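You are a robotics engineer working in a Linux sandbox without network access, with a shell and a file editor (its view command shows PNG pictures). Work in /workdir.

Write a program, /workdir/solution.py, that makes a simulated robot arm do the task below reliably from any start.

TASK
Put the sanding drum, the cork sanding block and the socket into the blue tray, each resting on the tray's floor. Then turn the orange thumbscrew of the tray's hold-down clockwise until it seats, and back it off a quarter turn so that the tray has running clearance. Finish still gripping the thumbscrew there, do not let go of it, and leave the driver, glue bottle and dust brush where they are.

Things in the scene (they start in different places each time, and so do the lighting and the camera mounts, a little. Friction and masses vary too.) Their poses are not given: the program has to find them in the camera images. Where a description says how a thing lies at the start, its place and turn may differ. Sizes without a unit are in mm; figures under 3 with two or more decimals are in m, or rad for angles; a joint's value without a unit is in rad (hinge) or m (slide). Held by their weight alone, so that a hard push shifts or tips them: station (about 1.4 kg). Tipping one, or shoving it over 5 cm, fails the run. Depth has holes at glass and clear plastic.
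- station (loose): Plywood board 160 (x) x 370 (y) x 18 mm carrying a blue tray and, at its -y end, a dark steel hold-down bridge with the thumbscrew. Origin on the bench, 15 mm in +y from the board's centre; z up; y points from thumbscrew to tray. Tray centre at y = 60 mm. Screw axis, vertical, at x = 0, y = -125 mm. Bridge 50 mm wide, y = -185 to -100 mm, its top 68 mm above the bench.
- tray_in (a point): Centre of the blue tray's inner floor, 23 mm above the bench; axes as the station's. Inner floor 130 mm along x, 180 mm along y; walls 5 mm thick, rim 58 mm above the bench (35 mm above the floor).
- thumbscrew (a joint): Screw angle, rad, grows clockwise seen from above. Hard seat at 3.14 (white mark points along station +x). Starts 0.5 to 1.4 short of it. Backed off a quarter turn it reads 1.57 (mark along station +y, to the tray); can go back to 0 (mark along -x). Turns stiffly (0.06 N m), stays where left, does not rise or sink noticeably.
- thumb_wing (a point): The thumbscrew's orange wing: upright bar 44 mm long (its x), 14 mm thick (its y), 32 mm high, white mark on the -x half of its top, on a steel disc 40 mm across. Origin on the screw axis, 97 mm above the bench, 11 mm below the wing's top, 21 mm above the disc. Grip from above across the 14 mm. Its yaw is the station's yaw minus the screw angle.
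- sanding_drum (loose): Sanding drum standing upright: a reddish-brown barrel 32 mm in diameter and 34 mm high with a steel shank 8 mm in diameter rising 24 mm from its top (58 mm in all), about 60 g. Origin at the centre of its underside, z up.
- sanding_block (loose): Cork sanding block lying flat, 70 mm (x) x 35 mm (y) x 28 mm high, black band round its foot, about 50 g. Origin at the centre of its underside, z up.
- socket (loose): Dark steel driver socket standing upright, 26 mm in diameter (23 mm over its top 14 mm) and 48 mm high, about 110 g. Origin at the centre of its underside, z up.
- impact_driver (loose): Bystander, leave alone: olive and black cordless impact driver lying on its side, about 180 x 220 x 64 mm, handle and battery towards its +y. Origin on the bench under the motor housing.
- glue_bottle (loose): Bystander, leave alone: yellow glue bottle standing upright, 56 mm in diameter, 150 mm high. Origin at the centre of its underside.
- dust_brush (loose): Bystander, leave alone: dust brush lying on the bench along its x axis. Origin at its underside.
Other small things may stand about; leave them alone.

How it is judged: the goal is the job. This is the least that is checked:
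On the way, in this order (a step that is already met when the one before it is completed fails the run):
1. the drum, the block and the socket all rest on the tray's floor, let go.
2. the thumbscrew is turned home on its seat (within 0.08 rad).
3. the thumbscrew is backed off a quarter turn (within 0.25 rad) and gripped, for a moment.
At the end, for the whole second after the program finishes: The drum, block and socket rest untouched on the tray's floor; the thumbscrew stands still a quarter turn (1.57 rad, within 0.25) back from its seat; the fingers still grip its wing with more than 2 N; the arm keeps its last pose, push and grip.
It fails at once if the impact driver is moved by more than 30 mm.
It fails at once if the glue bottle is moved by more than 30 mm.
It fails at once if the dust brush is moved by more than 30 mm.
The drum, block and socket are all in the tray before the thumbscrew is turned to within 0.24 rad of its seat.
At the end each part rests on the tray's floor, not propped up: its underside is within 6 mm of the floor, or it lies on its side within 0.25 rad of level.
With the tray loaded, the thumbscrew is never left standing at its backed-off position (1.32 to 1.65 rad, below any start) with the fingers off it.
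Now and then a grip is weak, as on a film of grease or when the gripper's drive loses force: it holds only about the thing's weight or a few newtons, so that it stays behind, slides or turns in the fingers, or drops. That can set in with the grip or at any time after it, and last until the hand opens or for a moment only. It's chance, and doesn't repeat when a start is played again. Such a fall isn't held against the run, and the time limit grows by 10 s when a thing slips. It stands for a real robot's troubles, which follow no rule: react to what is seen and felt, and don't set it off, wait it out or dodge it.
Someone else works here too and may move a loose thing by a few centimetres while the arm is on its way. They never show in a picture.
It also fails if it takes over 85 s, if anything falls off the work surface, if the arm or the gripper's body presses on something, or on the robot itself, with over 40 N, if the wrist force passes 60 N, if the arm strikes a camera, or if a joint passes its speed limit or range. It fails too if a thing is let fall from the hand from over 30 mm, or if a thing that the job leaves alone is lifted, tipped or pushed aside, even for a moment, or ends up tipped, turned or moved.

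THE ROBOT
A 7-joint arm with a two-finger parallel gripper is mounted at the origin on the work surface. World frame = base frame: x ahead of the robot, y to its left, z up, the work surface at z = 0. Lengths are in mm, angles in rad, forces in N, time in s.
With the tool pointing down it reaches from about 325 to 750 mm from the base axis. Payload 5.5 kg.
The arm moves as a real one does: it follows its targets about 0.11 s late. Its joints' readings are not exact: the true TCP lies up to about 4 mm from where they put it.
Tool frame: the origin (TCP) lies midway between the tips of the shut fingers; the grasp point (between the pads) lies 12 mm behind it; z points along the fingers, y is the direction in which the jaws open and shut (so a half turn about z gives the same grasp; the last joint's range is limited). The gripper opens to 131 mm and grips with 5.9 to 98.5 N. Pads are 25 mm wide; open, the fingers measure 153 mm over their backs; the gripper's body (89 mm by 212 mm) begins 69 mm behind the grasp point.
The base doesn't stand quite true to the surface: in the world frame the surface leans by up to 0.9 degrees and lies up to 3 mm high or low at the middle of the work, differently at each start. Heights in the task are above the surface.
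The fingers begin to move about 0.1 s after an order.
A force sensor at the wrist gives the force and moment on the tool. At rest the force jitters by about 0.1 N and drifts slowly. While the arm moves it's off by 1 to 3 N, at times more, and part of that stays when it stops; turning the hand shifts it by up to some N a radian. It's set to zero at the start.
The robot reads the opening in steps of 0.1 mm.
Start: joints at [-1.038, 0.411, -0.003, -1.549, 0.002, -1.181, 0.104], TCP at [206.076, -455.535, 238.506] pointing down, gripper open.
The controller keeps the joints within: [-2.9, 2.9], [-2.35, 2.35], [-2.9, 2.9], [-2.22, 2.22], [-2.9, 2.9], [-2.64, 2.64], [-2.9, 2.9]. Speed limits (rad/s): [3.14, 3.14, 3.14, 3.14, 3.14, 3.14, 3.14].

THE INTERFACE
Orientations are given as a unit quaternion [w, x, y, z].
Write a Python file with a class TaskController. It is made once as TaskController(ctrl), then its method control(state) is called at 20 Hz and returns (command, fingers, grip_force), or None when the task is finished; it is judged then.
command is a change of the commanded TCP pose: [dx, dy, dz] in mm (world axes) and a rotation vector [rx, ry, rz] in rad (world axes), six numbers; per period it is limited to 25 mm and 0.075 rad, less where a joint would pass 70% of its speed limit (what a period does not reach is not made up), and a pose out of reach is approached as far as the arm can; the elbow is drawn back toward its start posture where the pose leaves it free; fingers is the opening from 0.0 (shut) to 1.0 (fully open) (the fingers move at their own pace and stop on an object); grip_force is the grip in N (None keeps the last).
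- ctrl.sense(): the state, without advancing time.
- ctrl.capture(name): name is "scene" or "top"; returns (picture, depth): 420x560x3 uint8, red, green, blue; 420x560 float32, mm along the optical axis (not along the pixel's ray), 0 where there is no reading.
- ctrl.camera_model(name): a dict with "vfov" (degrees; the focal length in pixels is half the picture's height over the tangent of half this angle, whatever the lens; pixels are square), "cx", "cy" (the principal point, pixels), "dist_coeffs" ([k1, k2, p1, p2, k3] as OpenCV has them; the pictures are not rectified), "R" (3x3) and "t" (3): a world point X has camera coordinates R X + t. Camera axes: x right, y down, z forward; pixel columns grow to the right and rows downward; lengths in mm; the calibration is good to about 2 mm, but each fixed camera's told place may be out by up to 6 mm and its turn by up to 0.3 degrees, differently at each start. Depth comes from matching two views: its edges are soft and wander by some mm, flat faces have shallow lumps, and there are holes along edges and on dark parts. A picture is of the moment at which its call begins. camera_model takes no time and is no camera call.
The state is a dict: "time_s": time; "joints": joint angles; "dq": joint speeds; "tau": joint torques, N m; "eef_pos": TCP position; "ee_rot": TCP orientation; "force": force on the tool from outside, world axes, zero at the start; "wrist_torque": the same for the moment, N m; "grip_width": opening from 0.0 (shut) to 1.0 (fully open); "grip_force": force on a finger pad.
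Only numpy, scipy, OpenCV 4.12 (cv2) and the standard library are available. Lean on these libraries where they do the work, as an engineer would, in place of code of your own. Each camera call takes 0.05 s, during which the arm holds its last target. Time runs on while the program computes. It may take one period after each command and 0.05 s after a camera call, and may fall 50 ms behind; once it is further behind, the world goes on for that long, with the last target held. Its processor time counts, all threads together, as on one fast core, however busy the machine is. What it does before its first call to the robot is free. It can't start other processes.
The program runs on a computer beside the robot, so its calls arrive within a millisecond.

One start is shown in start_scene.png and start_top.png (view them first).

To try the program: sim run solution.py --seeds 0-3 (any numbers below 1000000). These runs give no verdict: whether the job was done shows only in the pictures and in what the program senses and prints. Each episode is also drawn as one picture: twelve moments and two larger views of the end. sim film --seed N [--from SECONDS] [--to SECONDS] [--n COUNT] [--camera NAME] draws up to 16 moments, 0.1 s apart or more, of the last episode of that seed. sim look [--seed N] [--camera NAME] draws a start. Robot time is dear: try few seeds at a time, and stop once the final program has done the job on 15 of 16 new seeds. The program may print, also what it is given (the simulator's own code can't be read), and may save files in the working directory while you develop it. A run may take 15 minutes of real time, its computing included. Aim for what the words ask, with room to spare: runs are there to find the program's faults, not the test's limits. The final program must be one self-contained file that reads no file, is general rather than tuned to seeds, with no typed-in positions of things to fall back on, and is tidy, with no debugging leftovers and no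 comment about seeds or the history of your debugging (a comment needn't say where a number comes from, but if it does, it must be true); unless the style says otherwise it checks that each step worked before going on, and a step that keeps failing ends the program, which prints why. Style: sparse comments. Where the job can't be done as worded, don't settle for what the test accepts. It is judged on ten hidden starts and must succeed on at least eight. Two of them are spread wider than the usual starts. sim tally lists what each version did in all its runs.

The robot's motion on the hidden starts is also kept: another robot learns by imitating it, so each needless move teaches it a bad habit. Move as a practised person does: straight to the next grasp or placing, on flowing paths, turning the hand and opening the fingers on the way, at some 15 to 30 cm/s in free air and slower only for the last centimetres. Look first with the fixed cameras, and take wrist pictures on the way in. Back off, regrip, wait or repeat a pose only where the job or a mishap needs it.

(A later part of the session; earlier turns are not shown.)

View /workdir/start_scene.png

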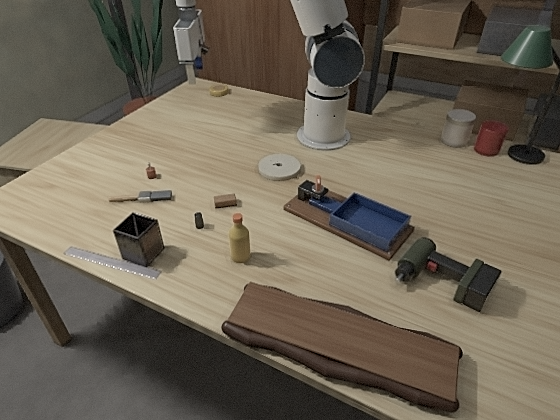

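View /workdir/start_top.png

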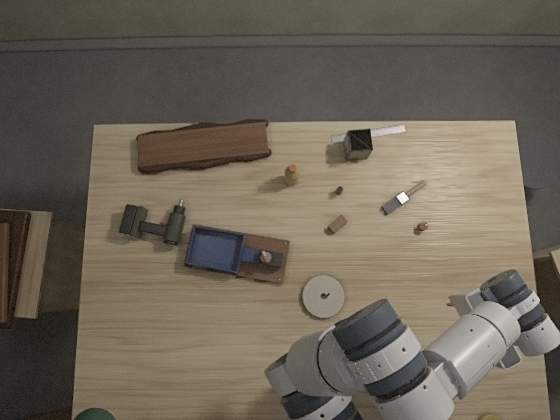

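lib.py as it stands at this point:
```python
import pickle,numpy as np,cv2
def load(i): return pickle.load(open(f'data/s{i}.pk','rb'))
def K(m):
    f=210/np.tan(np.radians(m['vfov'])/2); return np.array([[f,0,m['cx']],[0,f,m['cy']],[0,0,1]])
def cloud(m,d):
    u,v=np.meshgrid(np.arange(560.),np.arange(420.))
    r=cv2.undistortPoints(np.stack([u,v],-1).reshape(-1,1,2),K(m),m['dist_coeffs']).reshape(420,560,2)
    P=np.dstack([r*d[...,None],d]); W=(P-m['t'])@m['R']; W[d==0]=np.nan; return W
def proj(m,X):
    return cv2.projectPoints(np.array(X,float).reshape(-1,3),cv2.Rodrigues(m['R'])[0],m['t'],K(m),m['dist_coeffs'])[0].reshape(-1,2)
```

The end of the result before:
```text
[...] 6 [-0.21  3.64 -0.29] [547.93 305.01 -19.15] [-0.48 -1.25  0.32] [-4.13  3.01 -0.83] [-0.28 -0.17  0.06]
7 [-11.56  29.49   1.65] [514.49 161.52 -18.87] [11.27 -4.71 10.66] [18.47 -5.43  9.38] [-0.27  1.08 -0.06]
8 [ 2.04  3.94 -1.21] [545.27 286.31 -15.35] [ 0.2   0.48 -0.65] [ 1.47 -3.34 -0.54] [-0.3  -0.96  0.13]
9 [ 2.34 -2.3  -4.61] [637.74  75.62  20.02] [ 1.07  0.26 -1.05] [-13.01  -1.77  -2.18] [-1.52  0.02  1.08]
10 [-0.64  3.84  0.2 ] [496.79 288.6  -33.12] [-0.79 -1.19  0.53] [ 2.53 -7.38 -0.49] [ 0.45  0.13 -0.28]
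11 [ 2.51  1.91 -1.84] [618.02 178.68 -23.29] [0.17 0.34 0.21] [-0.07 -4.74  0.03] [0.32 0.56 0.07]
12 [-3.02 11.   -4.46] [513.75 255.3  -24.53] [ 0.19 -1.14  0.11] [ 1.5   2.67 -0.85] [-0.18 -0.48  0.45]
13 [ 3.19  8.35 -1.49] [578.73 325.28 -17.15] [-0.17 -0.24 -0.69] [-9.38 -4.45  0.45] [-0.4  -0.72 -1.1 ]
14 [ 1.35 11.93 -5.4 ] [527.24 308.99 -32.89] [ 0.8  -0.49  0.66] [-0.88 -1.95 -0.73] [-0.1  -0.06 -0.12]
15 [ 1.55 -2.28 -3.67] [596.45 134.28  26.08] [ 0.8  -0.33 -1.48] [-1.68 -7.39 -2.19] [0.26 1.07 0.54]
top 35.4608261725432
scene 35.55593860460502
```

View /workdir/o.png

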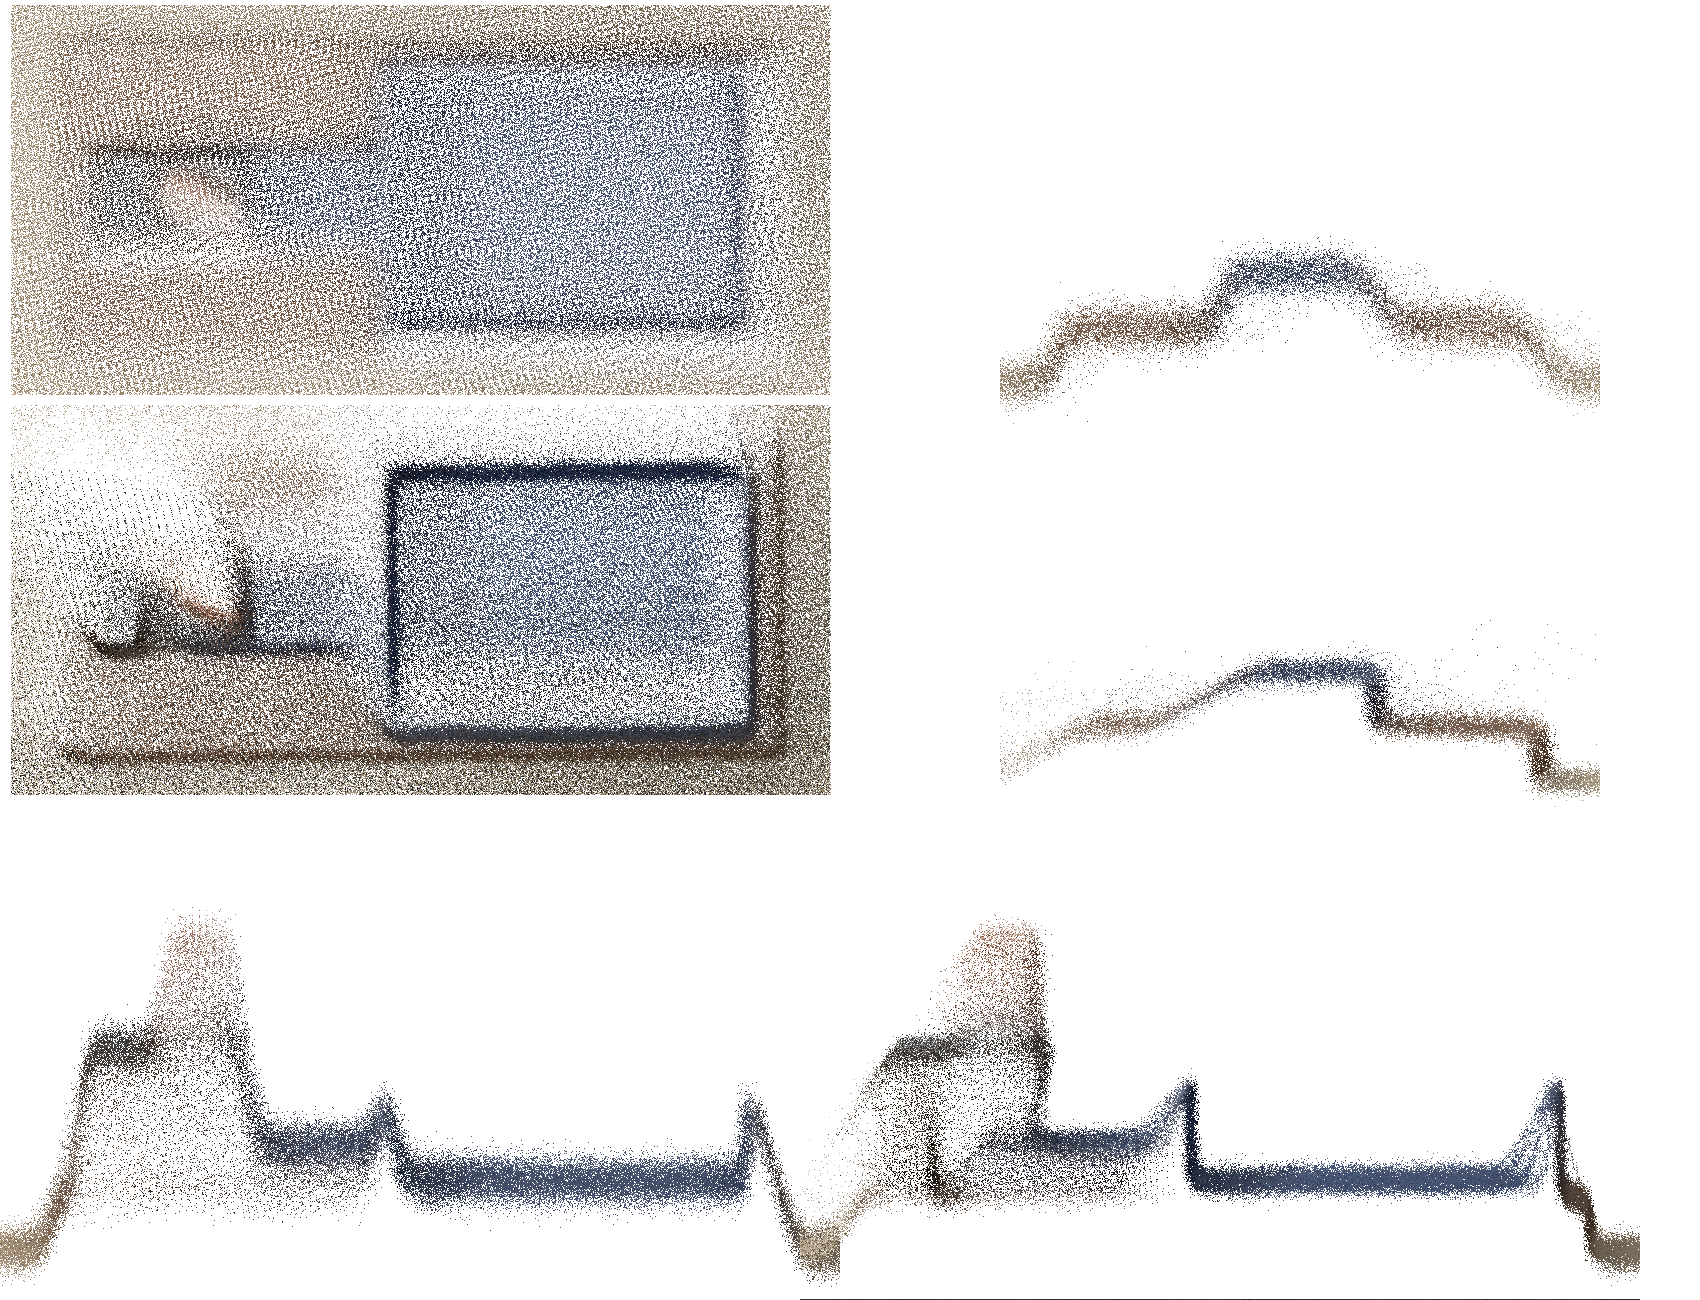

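```bash
cd /workdir; cat > a_per.py <<'E'
"""Load the drum, block and socket into the tray, seat the thumbscrew and back it off a quarter turn.

Work is done in the bench frame: the scene camera's world, levelled so that the bench is z = 0.
The top camera is tied to it by things both cameras see, the arm by fitting the gripper's body
in the scene camera. Poses of things are [x, y, z, yaw]; poses of the hand add a tilt about
the jaw axis. Units are mm, rad, N and s.
"""
from collections import namedtuple

import cv2
import numpy as np
from numpy.lib.stride_tricks import sliding_window_view
from scipy.ndimage import gaussian_filter1d
from scipy.optimize import linear_sum_assignment
from scipy.spatial import ConvexHull
from scipy.spatial.transform import Rotation

cv2.setNumThreads(1)


class Failure(Exception):
    """A step that could not be done."""


# ---------------------------------------------------------------- geometry

class Solid:
    """A convex body, held as its corners and its face planes. A shape is a list of these."""

    def __init__(self, corners):
        self.corners = np.array(corners, float)
        planes = np.unique(ConvexHull(self.corners).equations.round(5), axis=0).astype(np.float32)
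        self.normals, self.offsets = planes[:, :3], planes[:, 3:]


def box(x, y, z):
    x, y = [(-side, side) if np.isscalar(side) else side for side in (x, y)]
    return Solid([(i, j, k) for i in x for j in y for k in z])


def cylinder(radius, z, y=0.0):
    angles = np.arange(16) * np.pi / 8
    return Solid([(radius * np.cos(a), y + radius * np.sin(a), k) for a in angles for k in z])


def laid_down(shape, middle, radius):
    return [Solid(solid.corners[:, ::-1] + (-middle, 0, radius)) for solid in shape]


def distance(shape, points):
    """Signed distance of points from a shape; somewhat short near its corners."""
    points = np.asarray(points, np.float32).T
    return np.min([(solid.normals @ points + solid.offsets).max(0) for solid in shape], axis=0)


def rot_z(yaw):
    c, s = np.cos(yaw), np.sin(yaw)
    return np.array([[c, -s, 0], [s, c, 0], [0, 0, 1]])


def to_bench(pose, points):
    return np.asarray(points, float) @ rot_z(pose[3]).T + pose[:3]


def to_local(pose, points):
    return (np.asarray(points) - pose[:3]) @ rot_z(pose[3])


def fold(angle):
    """The same direction of a line, within a quarter turn of zero."""
    return (angle + np.pi / 2) % np.pi - np.pi / 2


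def robust_fit(residuals, start, steps, rounds):
    """Gauss-Newton with Cauchy weights and a fixed cost in time."""
    x = np.array(start, float)
    for _ in range(rounds):
        r = residuals(x)
        jacobian = np.array([residuals(x + step) - r for step in np.diag(steps)]).T
        weighted = jacobian.T / (1 + (r / 3) ** 2)
        x -= np.linalg.solve(weighted @ jacobian + 0.1 * np.eye(len(x)), weighted @ r) * steps
    return x, residuals(x)


# ---------------------------------------------------------------- the things

BOARD_TOP, TRAY_FLOOR, WING_TOP = 18.0, 23.0, 108.0
TRAY_Y, TRAY_HALF, SCREW_Y = 60.0, np.array([65.0, 90.0]), -125.0
STATION = [box(80, (-200, 170), (0, BOARD_TOP)), box(70, (-35, 155), (0, TRAY_FLOOR)),
           box((-70, -65), (-35, 155), (0, 58)), box((65, 70), (-35, 155), (0, 58)),
           box(70, (-35, -30), (0, 58)), box(70, (150, 155), (0, 58)), box(25, (-140, -35), (0, 36)),
           box(25, (-185, -100), (56, 68)), box(25, (-185, -160), (0, 68)), cylinder(20, (68, 76), SCREW_Y)]
WING = [box(22, 7, (76, WING_TOP))]
DRUM = [cylinder(16, (0, 34)), cylinder(4, (34, 58))]
SOCKET = [cylinder(13, (0, 34)), cylinder(11.5, (34, 48))]

# A way of resting. period: the turn after which it looks the same (0 if round); width: across the
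# jaws; reach: from the grasp along the pads; grasp_z: the fingertips' height above its underside.
Rest = namedtuple("Rest", "shape outline period width reach height grasp_z")
RESTS = {
    "drum": [Rest(DRUM, DRUM[:1], 0, 32, 16, 58, 10),
             Rest(laid_down(DRUM, 17, 16), laid_down(DRUM[:1], 17, 16), 2 * np.pi, 32, 41, 32, 7)],
    "socket": [Rest(SOCKET, SOCKET, 0, 26, 13, 48, 12),
               Rest(*[laid_down(SOCKET, 24, 13)] * 2, np.pi, 26, 24, 26, 6)],
    "block": [Rest(*[[box(35, 17.5, (0, 28))]] * 2, np.pi, 35, 35, 28, 8),
              Rest(*[[box(35, 14, (0, 35))]] * 2, np.pi, 28, 35, 35, 10),
              Rest(*[[box(17.5, 14, (0, 70))]] * 2, np.pi, 28, 18, 70, 25)],
}
# Log ratios against the bench's colour: brightness, red over green.
COLOURS = {"drum": (-0.55, 0.30), "socket": (-1.2, -0.05), "block": (-0.3, 0.13)}

# gain: pixels' worth of depth the pose explains; match: that as a share of what it should explain;
# seen: the share of the part not hidden.
Sighting = namedtuple("Sighting", "rest pose gain match seen colour")

# The gripper's housing and the wrist above it, in the tool frame.
HOUSING = [box(28, 105.7, (-199.5, -90)), cylinder(33, (-330, -235))]


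def support_height(station, xy):
    x, y, _ = to_local(station, np.r_[xy, 0])
    if abs(x) < TRAY_HALF[0] and abs(y - TRAY_Y) < TRAY_HALF[1]:
        return TRAY_FLOOR
    return BOARD_TOP if abs(x) < 80 and -200 < y < 170 else 0.0


# ---------------------------------------------------------------- vision

class Camera:
    """A fixed camera's rays, and the heights of the clutter it sees."""

    SIZE = (420, 560)

    def __init__(self, model):
        rows, cols = self.SIZE
        focal = rows / 2 / np.tan(np.radians(model["vfov"]) / 2)
        self.matrix = np.array([[focal, 0, model["cx"]], [0, focal, model["cy"]], [0, 0, 1]])
        self.distortion = np.array(model["dist_coeffs"], float)
        self.turn = np.array(model["R"], float)
        self.origin = -self.turn.T @ model["t"]
        rays, _ = cv2.initInverseRectificationMap(self.matrix, self.distortion, None, np.eye(3),
                                                  (cols, rows), cv2.CV_32FC2)
        self.rays = cv2.transform(rays, self.turn.T)
        self.clutter = np.zeros(self.SIZE, np.float32)

    def move(self, turn, shift):
        self.turn, self.origin = self.turn @ turn.T, turn @ self.origin + shift
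        self.rays = cv2.transform(self.rays, turn)

    def level(self, depth):
        """Re-express the camera with the bench as z = 0; returns the turn and shift applied."""
        points = (self.origin + self.rays[::3, ::3] * depth[::3, ::3, None]).reshape(-1, 3)
        points = points[(points[:, 0] > 200) & (np.hypot(points[:, 0], points[:, 1]) < 850)]
        terms, plane = np.c_[points[:, :2], np.ones(len(points))], np.zeros(3)
        for tolerance in (25, 12, 8, 7):
            flat = np.abs(terms @ plane - points[:, 2]) < tolerance
            plane = np.linalg.lstsq(terms[flat], points[flat, 2], rcond=None)[0]
        turn = Rotation.from_rotvec([-plane[1], plane[0], 0]).as_matrix()
        shift = np.array([0, 0, -plane[2]])
        self.move(turn, shift)
        return turn, shift

    def project(self, points):
        local = (np.reshape(points, (-1, 3)) - self.origin) @ self.turn.T
        return cv2.projectPoints(local, np.zeros(3), np.zeros(3), self.matrix, self.distortion)[0][:, 0]

    def at_height(self, pixel, z):
        ray = cv2.undistortPoints(np.reshape(pixel, (1, 1, 2)).astype(float), self.matrix, self.distortion)
        ray = np.append(ray, 1) @ self.turn
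        return self.origin + ray * (z - self.origin[2]) / ray[2]

    def window(self, points, margin):
        pixels = self.project(points)
        low = np.clip(pixels.min(0) - margin, 0, self.SIZE[::-1]).astype(int)
        high = np.clip(pixels.max(0) + margin + 2, 0, self.SIZE[::-1]).astype(int)
        return slice(low[1], high[1]), slice(low[0], high[0])

    def draw(self, canvas, shape, pose):
        """Ray-cast a shape into a picture of heights."""
        eye = to_local(pose, self.origin).astype(np.float32)[:, None]
        for solid in shape:
            window = self.window(to_bench(pose, solid.corners), 0)
            rays = self.rays[window]
            slope = (solid.normals @ rot_z(pose[3]).T).astype(np.float32) @ rays.reshape(-1, 3).T
            cross = -(solid.normals @ eye + solid.offsets) / np.where(slope == 0, 1e-9, slope)
            enter = np.where(slope < 0, cross, 0).max(0)
            hit = enter < np.where(slope < 0, np.inf, cross).min(0)
            height = np.where(hit, self.origin[2] + enter * rays[..., 2].ravel(), 0)
            canvas[window] = np.maximum(canvas[window], height.reshape(rays.shape[:2]))


class View:
    """One picture, with its depth as heights above the bench."""

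    def __init__(self, camera, picture, depth):
        self.camera, self.picture, self.depth = camera, picture, depth
        self.valid = depth > 0
        self.raw = np.where(self.valid, np.float32(camera.origin[2]) + depth * camera.rays[..., 2], 0)
        self.height = cv2.medianBlur(self.raw, 3)

    def points(self, mask, window=np.s_[:, :]):
        mask = mask & self.valid[window]
        return self.camera.origin + self.camera.rays[window][mask] * self.depth[window][mask][:, None]

    def smooth(self, limit):
        """Pixels away from steps in depth, where the readings lie on real surfaces."""
        depth = cv2.medianBlur(self.depth, 3)
        return cv2.morphologyEx(depth, cv2.MORPH_GRADIENT, np.ones((3, 3), np.uint8)) < limit

    def bench_colour(self):
        flat = self.valid[::4, ::4] & (np.abs(self.height[::4, ::4]) < 6)
        return np.median(self.picture[::4, ::4][flat], axis=0)

    def find_station(self):
        """The station's pose from the blue tray, then from its whole shape."""
        tint = cv2.blur(self.picture, (3, 3)) / self.bench_colour()
        blue = (tint[..., 2] > 1.5 * tint[..., 0]) & (self.height > 12) & (self.height < 65)
        count, labels, stats, _ = cv2.connectedComponentsWithStats(blue.astype(np.uint8))
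        fits = []
        for label in 1 + np.flatnonzero(stats[1:, cv2.CC_STAT_AREA] > 600):
            tray = self.points(labels == label)[:, :2]
            axis = np.linalg.eigh(np.cov(tray.T))[1][:, 1]
            for along in (axis, -axis):
                guess = np.r_[tray.mean(0) - 48 * along, 0, np.arctan2(-along[0], along[1])]
                fits.append(self.fit_station(guess, 10))
        if not fits:
            raise Failure("the blue tray is not to be seen")
        return max(fits, key=lambda fit: fit[1])[0]

    def fit_station(self, guess, rounds):
        """The refined pose, and the number of points that agree with it."""
        window = self.camera.window(to_bench(guess, box(90, (-210, 180), (0, 70)).corners), 6)
        points = self.points((self.height[window] > 10) & (self.height[window] < 75), window)
        points = points[distance(STATION, to_local(guess, points)) < 25][::3]
        if len(points) < 100:
            return guess, 0
        (x, y, yaw), r = robust_fit(lambda q: distance(STATION, to_local(np.insert(q, 2, 0), points)),
                                    guess[[0, 1, 3]], [0.5, 0.5, 0.004], rounds)
        return np.array([x, y, 0, yaw]), np.sum(np.abs(r) < 4)

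    def fit_hand(self, tcp, turn, guess):
        """Where the gripper's housing is seen less where the arm reports it, or None if hidden."""
        corners = np.vstack([solid.corners for solid in HOUSING]) @ turn.T + tcp
        window = self.camera.window(corners, 4)
        local = (self.points(self.smooth(35)[window], window) - tcp) @ turn
        z = local[:, 2] - (guess @ turn)[2]
        plain = (z < -125) & (z > -310) & ((z < -255) | (z > -180) | (np.abs(local[:, 1]) > 45))
        local = local[plain & (distance(HOUSING, local - guess @ turn) < 20)][::2]
        if len(local) < 250:
            return None
        offset, r = robust_fit(lambda q: distance(HOUSING, local - q @ turn), guess, [0.5] * 3, 7)
        return offset if np.mean(np.abs(r) < 4) > 0.75 else None

    def lumps(self, background, least=25):
        """Places of part-sized things that stand out from the background."""
        tall = cv2.dilate((self.height > 110).astype(np.uint8), np.ones((5, 5), np.uint8)) > 0
        rise = np.where(tall, 0, self.height - background)
        places = []
        for threshold in (13, 23):
            mask = cv2.morphologyEx((rise > threshold).astype(np.uint8), cv2.MORPH_OPEN, np.ones((3, 3), np.uint8))
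            _, labels, stats, _ = cv2.connectedComponentsWithStats(mask)
            for label, (u, v, w, h, area) in enumerate(stats):
                if least <= area < 420 and max(w, h) < 34:
                    window = np.s_[v:v + h, u:u + w]
                    place = np.median(self.points(labels[window] == label, window), axis=0)[:2]
                    if 250 < np.hypot(*place) < 850 and all(np.hypot(*(place - p)) > 15 for p in places):
                        places.append(place)
        return places

    def match(self, background, rest, pose, yaws):
        """Slide drawings of a part over the heights near a pose and return the best sighting."""
        camera, slide, half = self.camera, 3, 18
        middle = pose[:3] + (0, 0, rest.height / 2)
        pixel = camera.project(middle)[0]
        u, v = pixel.astype(int)
        wide = half + slide
        if not (wide <= u < camera.SIZE[1] - wide and wide <= v < camera.SIZE[0] - wide):
            return None
        area, patch = np.s_[v - wide:v + wide, u - wide:u + wide], np.s_[v - half:v + half, u - half:u + half]
        height, base, valid = [sliding_window_view(a[area], (2 * half, 2 * half))
                               for a in (self.raw, background, self.valid)]
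        canvas, best = np.zeros(camera.SIZE, np.float32), None

        def misfit(error):
            return np.minimum(np.square(error / 15), 1)

        for yaw in yaws:
            canvas[patch] = 0
            camera.draw(canvas, rest.shape, np.r_[pose[:3], yaw])
            drawing = cv2.GaussianBlur(canvas[patch], (0, 0), 1.0)
            cover = cv2.GaussianBlur((canvas[patch] > 0).astype(np.float32), (0, 0), 1.0)
            on = cover > 0.05
            h, b, ok = height[..., on], base[..., on], valid[..., on]
            expected = np.maximum(drawing[on] + (1 - cover[on]) * b, b)
            gains = (ok * (misfit(h - b) - misfit(h - expected))).sum(-1)
            at = np.unravel_index(gains.argmax(), gains.shape)
            if best is None or gains[at] > best.gain:
                unhidden = h[at] < expected[at] + 18
                due = (misfit(expected[at] - b[at]) * (ok[at] & unhidden)).sum()
                seen = (cover[on] * (unhidden & (expected[at] > b[at]))).sum() / cover.sum()
                shift = np.array(at[::-1]) - slide
                core = np.zeros_like(on)
                core[on] = unhidden & (cover[on] > 0.8)
                rows, cols = np.nonzero(core)
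                colours = self.picture[rows + v - half + shift[1], cols + u - half + shift[0]]
                place = camera.at_height(pixel + shift, middle[2])
                best = Sighting(rest, np.r_[place[:2], pose[2], yaw], gains[at], gains[at] / max(due, 15), seen,
                                np.median(colours, axis=0) if len(colours) else np.ones(3))
        return best

    def snap(self, shape, pose, turns):
        """Refine a pose by laying the shape's outline on the picture's colour edges."""
        camera, corners = self.camera, np.vstack([solid.corners for solid in shape])
        window = camera.window(to_bench(pose, corners), 8)
        picture = np.log(self.picture[window].astype(np.float32) + 25)
        gradient = [cv2.Sobel(picture, cv2.CV_32F, dx, 1 - dx) for dx in (1, 0)]
        top = pose[2] + corners[:, 2].max()
        shown = cv2.erode((self.height[window] < top + 25).astype(np.float32), np.ones((3, 3), np.uint8))
        corner = np.array([window[1].start, window[0].start])
        shifts = np.mgrid[-6:7, -6:7].reshape(2, -1).T / 4
        best = (-np.inf, None, None)
        for yaw in pose[3] + np.asarray(turns):
            hull = cv2.convexHull((camera.project(to_bench(np.r_[pose[:3], yaw], corners)) - corner).astype(np.float32))
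            hull = np.vstack([hull[:, 0], hull[:1, 0]])
            along = np.r_[0, np.cumsum(np.linalg.norm(np.diff(hull, axis=0), axis=1))]
            ends = np.transpose([np.interp(np.linspace(0, along[-1], 41), along, axis) for axis in hull.T])
            normals = np.diff(ends, axis=0)[:, ::-1] * (1, -1) * 40 / along[-1]
            samples = ((ends[1:] + ends[:-1]) / 2 + shifts[:, None]).astype(np.float32)
            gx, gy, weight = [cv2.remap(a, samples, None, cv2.INTER_LINEAR) for a in (*gradient, shown)]
            across = np.linalg.norm(gx * normals[:, :1] + gy * normals[:, 1:], axis=2)
            scores = (np.sqrt(across) * weight.min(0)).mean(1) - 0.02 * np.square(shifts).sum(1)
            if scores.max() > best[0]:
                best = (scores.max(), shifts[scores.argmax()], yaw)
        middle = to_bench(pose, corners.mean(0))
        moved = camera.at_height(camera.project(middle)[0] + best[1], middle[2]) - middle
        return np.r_[pose[:3] + moved, best[2]]

    def sight(self, background, rest, pose):
        """The best fit of a part resting in a given way near a pose, at any yaw."""
        yaws = np.arange(0, rest.period - 0.01, np.pi / 8) if rest.period else [0.0]
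        found = self.match(background, rest, pose, yaws)
        if found and rest.period and found.match > 0.3:
            found = self.match(background, rest, found.pose, found.pose[3] + np.array([-0.2, -0.1, 0, 0.1, 0.2]))
        return found

    def refine(self, sighting):
        turns = np.linspace(-0.12, 0.12, 7) if sighting.rest.period else [0.0]
        return sighting._replace(pose=self.snap(sighting.rest.outline, sighting.pose, turns))
E
cat > t2.py <<'E'
from lib import load
from a_per import *
import time
np.set_printoptions(precision=2,suppress=True,linewidth=200)
E={};C={}
tiles=[]
for i in range(16):
  d=load(i); R={}
  for n in('top','scene'):
    t=time.process_time()
    c=Camera(d[n+'_m']); c.level(d[n][0][1]); t1=time.process_time()
    for k in range(2):
      t2=time.process_time();v=View(c,*d[n][k]); st=v.find_station(); t3=time.process_time()
      R[n,k,'tray']=(to_bench(st,[0,60,0]),)*2;R[n,k,'screw']=(to_bench(st,[0,-125,0]),)*2
      bg=c.clutter.copy(); c.draw(bg,STATION,st); bg=cv2.GaussianBlur(bg,(0,0),1.)
      L=v.lumps(bg);t4=time.process_time(); bc=v.bench_colour()
      for name in RESTS:
        S=[s for s in (v.sight(bg,RESTS[name][0],np.r_[p,0,0]) for p in L) if s]
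        def col(s):
            r=np.log((s.colour+1)/bc); return np.array([r.mean(),r[0]-r[1]])
        S.sort(key=lambda s:-(s.match-.15*np.linalg.norm((col(s)-COLOURS[name])/(.4,.1))))
        s=S[0]; r=v.refine(s); R[n,k,name]=(s.pose,r.pose)
        if k==0:
          print(i,n,name,len(L),r.pose,'g%.0f m%.2f s%.2f'%s[2:5],col(s),'|',[('%.2f'%q.match,col(q)) for q in S[1:3]])
          u,w=c.project(r.pose[:3]+[0,0,20])[0].astype(int); T=cv2.resize(v.picture[w-14:w+14,u-14:u+14,::-1],None,fx=5,fy=5,interpolation=cv2.INTER_CUBIC)
          for p,cl in((s.pose,(255,0,0)),(r.pose,(0,255,0))):
            h=cv2.convexHull(((c.project(to_bench(p,np.vstack([q.corners for q in s.rest.outline])))-[u-14.5,w-14.5])*5).astype(np.int32)); cv2.polylines(T,[h],True,cl)
          tiles.append(T)
      t5=time.process_time()
  for j in(0,1):
    D={nm:R['scene',0,nm][j][:2]-R['top',0,nm][j][:2] for nm in('tray','screw',*RESTS)}; md=np.median(list(D.values()),0)
    for nm in D: E.setdefault((j,nm),[]).append(D[nm]-md)
    E.setdefault((j,'yaw'),[]).append(fold(R['scene',0,'block'][j][3]-R['top',0,'block'][j][3]))
print(t1-t,t3-t2,t4-t3,t5-t4)
for k in E: print(k,np.median(E[k],0),np.percentile(np.abs(E[k]),[50,85,100],axis=0).T.ravel())
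cv2.imwrite('o.png',np.vstack([np.hstack(tiles[r*12:r*12+12]) for r in range(8)]))
E
OMP_NUM_THREADS=1 OPENBLAS_NUM_THREADS=1 python3 t2.py
```

View /workdir/o.png

```text
0 top drum 6 [706.38 -37.66   0.     0.  ] g80 m0.97 s0.99 [-0.55  0.19] | [('0.83', array([-0.14,  0.07])), ('0.80', array([-0.4 ,  0.04]))]
0 top socket 6 [ 455.57 -335.62    0.      0.  ] g47 m0.65 s0.99 [-0.79 -0.  ] | [('0.78', array([-0.38,  0.03])), ('0.88', array([-0.55,  0.19]))]
0 top block 6 [ 489.49 -182.84    0.      2.22] g198 m0.93 s0.99 [-0.16  0.07] | [('0.69', array([-0.13, -0.09])), ('0.35', array([-0.74,  0.01]))]
0 scene drum 5 [ 484.03 -167.81    0.      0.  ] g72 m0.63 s0.97 [-0.37  0.1 ] | [('0.80', array([-0.08,  0.  ])), ('1.03', array([-1.89, -0.11]))]
0 scene socket 5 [-206.03  728.47    0.      0.  ] g87 m1.07 s0.97 [-1.9  -0.08] | [('0.59', array([-0.75,  0.02])), ('0.62', array([-0.07,  0.01]))]
0 scene block 5 [ 484.58 -180.66    0.      2.14] g214 m0.98 s1.00 [-0.25  0.08] | [('0.95', array([-0.06,  0.01])), ('0.82', array([-1.82, -0.04]))]
1 top drum 9 [ 431.48 -254.6     0.      0.  ] g68 m0.80 s0.99 [-0.47  0.21] | [('0.76', array([-0.08,  0.14])), ('0.61', array([-0.6 , -0.03]))]
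1 top socket 9 [ 647.24 -116.45    0.      0.  ] g56 m0.85 s0.98 [-0.64 -0.01] | [('0.90', array([-0.48,  0.19])), ('0.39', array([-0.97, -0.08]))]
1 top block 9 [ 552.08 -313.37    0.      0.29] g202 m0.93 s0.99 [-0.12  0.12] | [('0.60', array([-0.26, -0.09])), ('0.07', array([-0.82,  0.03]))]
1 scene drum 11 [ 435.93 -269.47    0.      0.  ] g79 m0.81 s0.99 [-0.84  0.35] | [('0.81', array([-0.23,  0.12])), ('0.90', array([-0.44, -0.01]))]
1 scene socket 11 [ 654.85 -129.33    0.      0.  ] g121 m0.99 s0.99 [-0.95 -0.03] | [('0.97', array([-1.5 , -0.08])), ('0.88', array([-1.2 , -0.02]))]
1 scene block 11 [515.87 305.84   0.     1.85] g33 m2.21 s0.45 [-1.13 -0.42] | [('1.06', array([-0.42, -0.02])), ('0.86', array([-0.16,  0.1 ]))]
2 top drum 6 [ 538.28 -123.76    0.      0.  ] g60 m0.80 s0.94 [-0.13  0.09] | [('0.56', array([-0.12,  0.03])), ('0.32', array([-0.12,  0.14]))]
2 top socket 6 [ 418.45 -105.      0.      0.  ] g32 m0.59 s0.98 [-0.89 -0.01] | [('0.79', array([-0.18,  0.04])), ('0.61', array([-0.13,  0.09]))]
2 top block 6 [ 521.27 -115.36    0.      2.59] g188 m0.93 s0.99 [-0.14  0.08] | [('0.37', array([-0.68,  0.08])), ('-0.02', array([-0.1 ,  0.02]))]
2 scene drum 8 [ 544.17 -404.45    0.      0.  ] g100 m1.06 s0.99 [-0.63  0.28] | [('0.88', array([-0.04,  0.05])), ('0.66', array([-0.22,  0.1 ]))]
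2 scene socket 8 [423.27 -99.07   0.     0.  ] g81 m0.94 s0.99 [-1.19  0.03] | [('0.96', array([-2.08, -0.02])), ('0.60', array([-1.07, -0.08]))]
2 scene block 8 [-145.45 -609.85    0.      1.35] g113 m1.06 s0.99 [-0.04  0.04] | [('0.93', array([-0.25,  0.09])), ('0.54', array([-0.35,  0.14]))]
3 top drum 7 [628.24 -71.62   0.     0.  ] g69 m0.87 s0.99 [-0.42  0.21] | [('0.83', array([-0.04,  0.07])), ('0.78', array([-0.2 ,  0.03]))]
3 top socket 7 [627.37 -70.6    0.     0.  ] g52 m0.82 s0.98 [-0.43  0.22] | [('0.69', array([-0.24,  0.04])), ('0.32', array([-1.1 , -0.07]))]
3 top block 7 [ 497.26 -401.59    0.      2.63] g163 m0.75 s0.99 [-0.04  0.08] | [('0.21', array([-1.02,  0.15])), ('0.25', array([-1.1 , -0.07]))]
3 scene drum 12 [621.17 -65.71   0.     0.  ] g118 m0.94 s0.99 [-0.67  0.3 ] | [('0.86', array([-0.12,  0.06])), ('0.56', array([-0.6 ,  0.17]))]
3 scene socket 12 [-186.26  725.85    0.      0.  ] g88 m1.00 s0.98 [-2.06 -0.04] | [('0.97', array([-2.03, -0.07])), ('0.76', array([-1.24,  0.07]))]
3 scene block 12 [-179.36 -610.56   -0.      1.88] g114 m1.06 s0.99 [-0.1   0.06] | [('0.84', array([-0.55,  0.18])), ('0.90', array([-1.83, -0.05]))]
4 top drum 10 [ 448.7  -233.22    0.      0.  ] g76 m0.94 s0.99 [-0.49  0.19] | [('0.75', array([-0.11,  0.1 ])), ('0.73', array([-0.34,  0.06]))]
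4 top socket 10 [ 584.46 -246.65    0.      0.  ] g48 m0.73 s0.98 [-0.9   0.03] | [('0.81', array([-0.4 ,  0.06])), ('0.89', array([-0.56,  0.23]))]
4 top block 10 [ 541.62 -403.76    0.      2.79] g203 m0.93 s0.99 [-0.12  0.09] | [('0.58', array([ 0.01, -0.05])), ('0.34', array([-1.01, -0.06]))]
4 scene drum 8 [ 451.89 -234.05    0.      0.  ] g111 m1.01 s0.99 [-0.6   0.19] | [('0.90', array([-0.23,  0.07])), ('1.05', array([-2.14, -0.03]))]
4 scene socket 8 [ 589.03 -246.4     0.      0.  ] g99 m0.95 s0.99 [-0.8   0.03] | [('0.76', array([-1.41, -0.09])), ('1.01', array([-2.18, -0.06]))]
4 scene block 8 [-170.64 -612.85    0.      1.94] g117 m1.05 s0.99 [-0.17  0.07] | [('0.79', array([-0.35,  0.11])), ('0.54', array([-0.5 ,  0.19]))]
5 top drum 6 [642.28 -85.16   0.     0.  ] g72 m0.91 s0.99 [-0.32  0.21] | [('0.85', array([0.01, 0.06])), ('0.67', array([-0.81,  0.  ]))]
5 top socket 6 [ 531.75 -211.      0.      0.  ] g59 m0.90 s0.98 [-0.82  0.01] | [('0.50', array([-0.97, -0.08])), ('0.87', array([-0.3,  0.2]))]
5 top block 6 [ 371.83 -387.99    0.      2.28] g195 m0.85 s0.99 [0.01 0.06] | [('-0.10', array([-0.16,  0.13])), ('0.23', array([-1.04, -0.09]))]
5 scene drum 9 [645.68 -83.79   0.     0.  ] g41 m0.71 s0.57 [-0.31  0.22] | [('0.88', array([-0.14,  0.04])), ('0.58', array([-0.42,  0.11]))]
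5 scene socket 9 [ 536.75 -211.22    0.      0.  ] g96 m0.93 s0.99 [-0.82  0.02] | [('0.80', array([-1.4 , -0.06])), ('0.68', array([-1.27,  0.01]))]
5 scene block 9 [-159.31 -612.24    0.      1.88] g110 m1.05 s0.99 [-0.11  0.03] | [('0.86', array([-0.21,  0.08])), ('0.53', array([-0.82, -0.04]))]
6 top drum 9 [ 388.76 -404.93    0.      0.  ] g73 m0.79 s0.99 [-0.26  0.18] | [('0.73', array([-0.15,  0.04])), ('0.62', array([-0.43,  0.05]))]
6 top socket 9 [772.88  11.78   0.     0.  ] g21 m0.85 s0.46 [-0.43  0.05] | [('0.45', array([-0.91,  0.  ])), ('0.80', array([-0.28,  0.19]))]
6 top block 9 [621.92 -82.09   0.     1.74] g175 m0.83 s0.99 [-0.16  0.05] | [('0.90', array([ 0.14, -0.1 ])), ('0.51', array([-0.99,  0.02]))]
6 scene drum 10 [ 383.86 -398.11    0.      0.  ] g84 m0.96 s0.99 [-0.42  0.25] | [('1.01', array([-1.8, -0. ])), ('0.83', array([-0.09, -0.01]))]
6 scene socket 10 [-202.93  722.78    0.      0.  ] g95 m1.00 s0.98 [-1.8 -0. ] | [('1.00', array([-1.8, -0. ])), ('0.71', array([-1.42, -0.04]))]
6 scene block 10 [-168.64 -604.75    0.      1.45] g122 m1.09 s0.99 [-0.16  0.01] | [('0.88', array([-0.39,  0.07])), ('0.54', array([-0.29,  0.17]))]
7 top drum 6 [691.09 -98.4    0.     0.  ] g71 m0.91 s0.99 [-0.15  0.15] | [('0.79', array([-0.28,  0.03])), ('0.77', array([-0.01,  0.04]))]
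7 top socket 6 [416.03 -91.92   0.     0.  ] g48 m0.81 s0.98 [-0.68  0.  ] | [('0.80', array([-0.27,  0.03])), ('0.90', array([-0.15,  0.15]))]
7 top block 6 [ 539.58 -289.92    0.      2.16] g191 m0.94 s0.99 [-0.02  0.02] | [('0.25', array([-0.78, -0.07])), ('0.06', array([-0.29,  0.02]))]
7 scene drum 9 [-149.99 -605.91    0.      0.  ] g55 m0.86 s0.96 [-0.2   0.02] | [('0.94', array([-1.79, -0.05])), ('0.59', array([-1.08,  0.07]))]
7 scene socket 9 [-200.29  712.42    0.      0.  ] g84 m1.02 s0.98 [-1.81 -0.03] | [('0.71', array([-1.33, -0.05])), ('0.84', array([-1.09,  0.08]))]
7 scene block 9 [-150.68 -610.6     0.      1.88] g117 m1.05 s0.99 [-0.16  0.01] | [('0.74', array([-0.2 ,  0.06])), ('0.71', array([-0.2 ,  0.06]))]
8 top drum 8 [ 540.69 -222.21    0.      0.  ] g61 m0.75 s0.99 [-0.36  0.2 ] | [('0.88', array([-0.57,  0.09])), ('0.69', array([-0.21,  0.03]))]
8 top socket 8 [ 585.84 -306.16    0.      0.  ] g58 m0.86 s0.98 [-0.74  0.01] | [('0.85', array([-0.33,  0.2 ])), ('0.75', array([-0.16,  0.03]))]
8 top block 8 [ 432.32 -223.76    0.      2.34] g195 m0.90 s0.99 [-0.5   0.08] | [('0.66', array([-0.22, -0.08])), ('0.28', array([-0.52,  0.04]))]
8 scene drum 11 [ 550.08 -224.29    0.      0.  ] g70 m0.59 s0.99 [-0.78  0.31] | [('0.79', array([0.17, 0.03])), ('0.52', array([-0.57,  0.13]))]
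8 scene socket 11 [ 594.92 -307.59    0.      0.  ] g103 m0.98 s0.99 [-1.23  0.03] | [('0.81', array([-1.62, -0.05])), ('0.92', array([-2.18, -0.1 ]))]
8 scene block 11 [-139.69 -609.57    0.      1.84] g117 m1.04 s0.99 [0.17 0.03] | [('0.76', array([-0.62,  0.15])), ('0.70', array([-0.17, -0.04]))]
9 top drum 10 [ 406.88 -170.      0.      0.  ] g77 m0.96 s0.99 [-0.52  0.21] | [('0.80', array([-0.03,  0.09])), ('0.68', array([-0.07,  0.05]))]
9 top socket 10 [295.73 192.82   0.     0.  ] g28 m0.47 s0.98 [-1.24 -0.07] | [('0.90', array([-0.52,  0.23])), ('0.54', array([-0.87,  0.07]))]
9 top block 10 [ 513.25 -111.1     0.     -0.14] g182 m0.89 s1.00 [-0.04  0.09] | [('0.66', array([-0.07, -0.09])), ('0.38', array([-0.9 ,  0.07]))]
9 scene drum 9 [ 394.39 -171.54    0.      0.  ] g82 m0.86 s0.99 [-0.69  0.28] | [('0.78', array([0.07, 0.07])), ('0.68', array([-0.07,  0.09]))]
9 scene socket 9 [ 508.99 -369.37    0.      0.  ] g92 m0.96 s0.99 [-1.17  0.05] | [('0.89', array([-1.92, -0.01])), ('0.86', array([0.08, 0.07]))]
9 scene block 9 [ 505.6  -105.9     0.     -0.08] g213 m0.93 s0.93 [-0.31  0.13] | [('0.93', array([-0.25,  0.12])), ('0.97', array([0.07, 0.07]))]
10 top drum 6 [ 384.41 -429.33    0.      0.  ] g79 m0.90 s0.97 [-0.29  0.17] | [('0.77', array([-0.07,  0.06])), ('0.82', array([-0.11, -0.02]))]
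10 top socket 6 [ 581.7  -277.73    0.      0.  ] g61 m0.93 s0.99 [-0.8   0.02] | [('0.82', array([-0.28,  0.17])), ('0.72', array([-0.09, -0.02]))]
10 top block 6 [ 549.06 -154.44    0.      1.25] g185 m0.88 s0.99 [-0.08  0.06] | [('0.55', array([ 0.  , -0.11])), ('-0.11', array([-0.2 ,  0.12]))]
10 scene drum 8 [ 392.68 -430.5     0.      0.  ] g91 m1.02 s0.99 [-0.63  0.33] | [('0.79', array([-0.04,  0.07])), ('0.84', array([0.08, 0.04]))]
10 scene socket 8 [-174.11  703.12    0.      0.  ] g70 m1.02 s0.97 [-1.73 -0.05] | [('0.98', array([-1.75, -0.01])), ('0.67', array([-1.32, -0.04]))]
10 scene block 8 [-156.86 -622.41    0.      2.68] g119 m1.08 s0.99 [0.1  0.05] | [('0.92', array([-0.19,  0.09])), ('0.61', array([-0.31,  0.17]))]
11 top drum 7 [ 406.82 -243.47    0.      0.  ] g83 m0.99 s0.99 [-0.38  0.17] | [('0.75', array([-0.3 ,  0.13])), ('0.77', array([ 0.05, -0.02]))]
11 top socket 7 [ 405.91 -243.36    0.      0.  ] g59 m0.93 s0.99 [-0.38  0.18] | [('0.64', array([-0.8 ,  0.03])), ('0.77', array([ 0.04, -0.02]))]
11 top block 7 [ 568.86 -243.82    0.      0.23] g169 m0.79 s0.99 [-0.31  0.13] | [('0.12', array([-0.05, -0.  ])), ('0.14', array([-1.03, -0.06]))]
11 scene drum 9 [ 409.27 -246.41    0.      0.  ] g74 m0.82 s0.99 [-0.73  0.25] | [('0.84', array([0.02, 0.05])), ('0.80', array([-0.12,  0.06]))]
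11 scene socket 9 [ 680.58 -136.44   -0.      0.  ] g101 m0.88 s0.99 [-1.29  0.01] | [('0.98', array([-1.85, -0.09])), ('0.74', array([-1.58, -0.04]))]
11 scene block 9 [-140.82 -602.17    0.      1.94] g106 m1.00 s0.99 [0.03 0.03] | [('0.84', array([-0.17,  0.06])), ('0.44', array([-0.12, -0.05]))]
12 top drum 8 [638.9  -59.76   0.     0.  ] g51 m0.67 s0.99 [-0.43  0.18] | [('0.77', array([-0.02,  0.05])), ('0.64', array([-0.24, -0.  ]))]
12 top socket 8 [780.18  56.95   0.     0.  ] g23 m0.89 s0.53 [-0.22 -0.01] | [('0.62', array([-0.7,  0. ])), ('0.70', array([-0.44,  0.16]))]
12 top block 8 [ 455.5  -411.84    0.      2.24] g173 m0.81 s0.99 [-0.01  0.05] | [('0.23', array([-0.87, -0.04])), ('0.17', array([-0.85, -0.04]))]
12 scene drum 8 [643.68 -55.42   0.     0.  ] g139 m1.01 s0.98 [-0.52  0.18] | [('0.70', array([-0.32,  0.09])), ('0.85', array([-0.05, -0.03]))]
12 scene socket 8 [ 442.95 -151.34    0.      0.  ] g88 m0.90 s0.99 [-0.66  0.02] | [('0.75', array([-1.44, -0.06])), ('0.92', array([-1.93, -0.14]))]
12 scene block 8 [ 459.85 -408.17    0.      2.28] g181 m0.95 s0.99 [-0.36  0.09] | [('1.06', array([-0.13, -0.  ])), ('0.71', array([-0.86, -0.04]))]
13 top drum 12 [549.87 -99.54   0.     0.  ] g64 m0.81 s0.99 [-0.28  0.13] | [('0.79', array([-0.06,  0.05])), ('0.68', array([-0.06,  0.06]))]
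13 top socket 12 [ 487.29 -285.1     0.      0.  ] g63 m0.97 s0.98 [-0.59  0.02] | [('0.88', array([-0.27,  0.12])), ('0.38', array([-0.93, -0.03]))]
13 top block 12 [ 685.59 -147.52    0.      1.75] g158 m0.76 s0.99 [-0.07  0.05] | [('0.76', array([-0.07,  0.05])), ('0.76', array([-0.07,  0.05]))]
13 scene drum 8 [ 540.83 -102.48    0.      0.  ] g112 m1.01 s0.99 [-0.73  0.29] | [('0.93', array([-0.01,  0.02])), ('0.67', array([-0.49,  0.13]))]
13 scene socket 8 [-191.95  719.75    0.      0.  ] g84 m0.97 s0.99 [-1.79 -0.06] | [('0.80', array([-1.12,  0.07])), ('0.96', array([-0.  ,  0.02]))]
13 scene block 8 [-153.51 -608.02    0.      1.79] g101 m0.99 s0.98 [0.01 0.03] | [('0.84', array([-0.52,  0.13])), ('0.21', array([-0.32,  0.13]))]
14 top drum 7 [ 597.06 -156.42    0.      0.  ] g66 m0.82 s0.99 [-0.48  0.18] | [('0.72', array([-0.19,  0.07])), ('0.67', array([-0.21, -0.02]))]
14 top socket 7 [ 597.04 -156.41    0.      0.  ] g57 m0.89 s0.98 [-0.48  0.19] | [('0.56', array([-0.7,  0. ])), ('0.69', array([-0.21, -0.02]))]
14 top block 7 [ 470.98 -205.98    0.      0.02] g156 m0.73 s1.00 [-0.2   0.08] | [('0.73', array([-0.06, -0.08])), ('0.16', array([-0.69, -0.06]))]
14 scene drum 8 [-143.93 -611.88    0.      0.  ] g58 m0.95 s0.96 [-0.26  0.03] | [('0.68', array([-0.88,  0.39])), ('0.70', array([-0.4 ,  0.12]))]
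14 scene socket 8 [-183.41  725.09    0.      0.  ] g83 m0.91 s0.98 [-1.87 -0.09] | [('0.82', array([-1.44,  0.05])), ('0.68', array([-1.6 , -0.08]))]
14 scene block 8 [-158.11 -610.16    0.      2.02] g116 m1.04 s0.99 [0.06 0.02] | [('0.74', array([-0.69,  0.17])), ('0.71', array([-0.85, -0.06]))]
15 top drum 9 [ 683.56 -102.56    0.      0.  ] g45 m0.57 s0.99 [-0.35  0.19] | [('0.80', array([0.13, 0.08])), ('0.58', array([-0.15,  0.03]))]
15 top socket 9 [ 504.87 -107.8     0.      0.  ] g48 m0.79 s0.98 [-0.82  0.04] | [('0.73', array([-0.33,  0.2 ])), ('0.45', array([-0.64,  0.02]))]
15 top block 9 [ 424.83 -413.75    0.      0.35] g169 m0.75 s0.99 [0.13 0.08] | [('0.74', array([-0.  , -0.08])), ('0.60', array([-0.55, -0.15]))]
15 scene drum 9 [ 453.44 -393.44    0.      0.  ] g100 m0.97 s0.98 [-0.23  0.1 ] | [('1.03', array([-1.39, -0.01])), ('0.88', array([0.1 , 0.05]))]
15 scene socket 9 [-189.16  722.08    0.      0.  ] g96 m0.95 s0.98 [-1.38  0.02] | [('0.79', array([-1.23, -0.04])), ('0.76', array([-0.74,  0.04]))]
15 scene block 9 [-150.47 -607.37   -0.      1.68] g123 m1.11 s0.99 [0.08 0.05] | [('0.98', array([0.12, 0.05])), ('0.97', array([-1.34,  0.02]))]
0.03784780800000043 0.01753761699999945 0.004351676999999832 0.04342004700000057
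(0, 'tray') [0. 0.] [  1.25 184.72 637.39   0.     0.27   0.58]
(0, 'screw') [0.27 0.  ] [  1.28 201.46 636.97   0.1    0.34 220.03]
(0, 'drum') [ 0.13 -1.16] [  2.42  70.49 216.32   2.23 291.18 497.87]
(0, 'socket') [-74.98 404.26] [ 247.77  733.58  958.57  634.38  964.26 1060.64]
(0, 'block') [-560.71 -274.31] [560.71 716.87 833.21 340.4  497.39 616.44]
(0, 'yaw') -0.24634954084936211 [0.59 1.25 1.48]
(1, 'tray') [0. 0.] [  0.98 177.04 628.14   0.     0.32   0.58]
(1, 'screw') [0. 0.] [  1.28 194.59 627.72   0.05   0.34 220.03]
(1, 'drum') [1.66 0.8 ] [  3.16  85.87 224.76   4.12 284.46 506.04]
(1, 'socket') [-75.68 409.52] [ 250.35  735.44  970.91  634.24  962.12 1065.66]
(1, 'block') [-553.06 -270.86] [553.06 711.08 828.81 336.94 487.46 617.79]
(1, 'yaw') -0.28634954084936215 [0.62 1.4  1.56]
```

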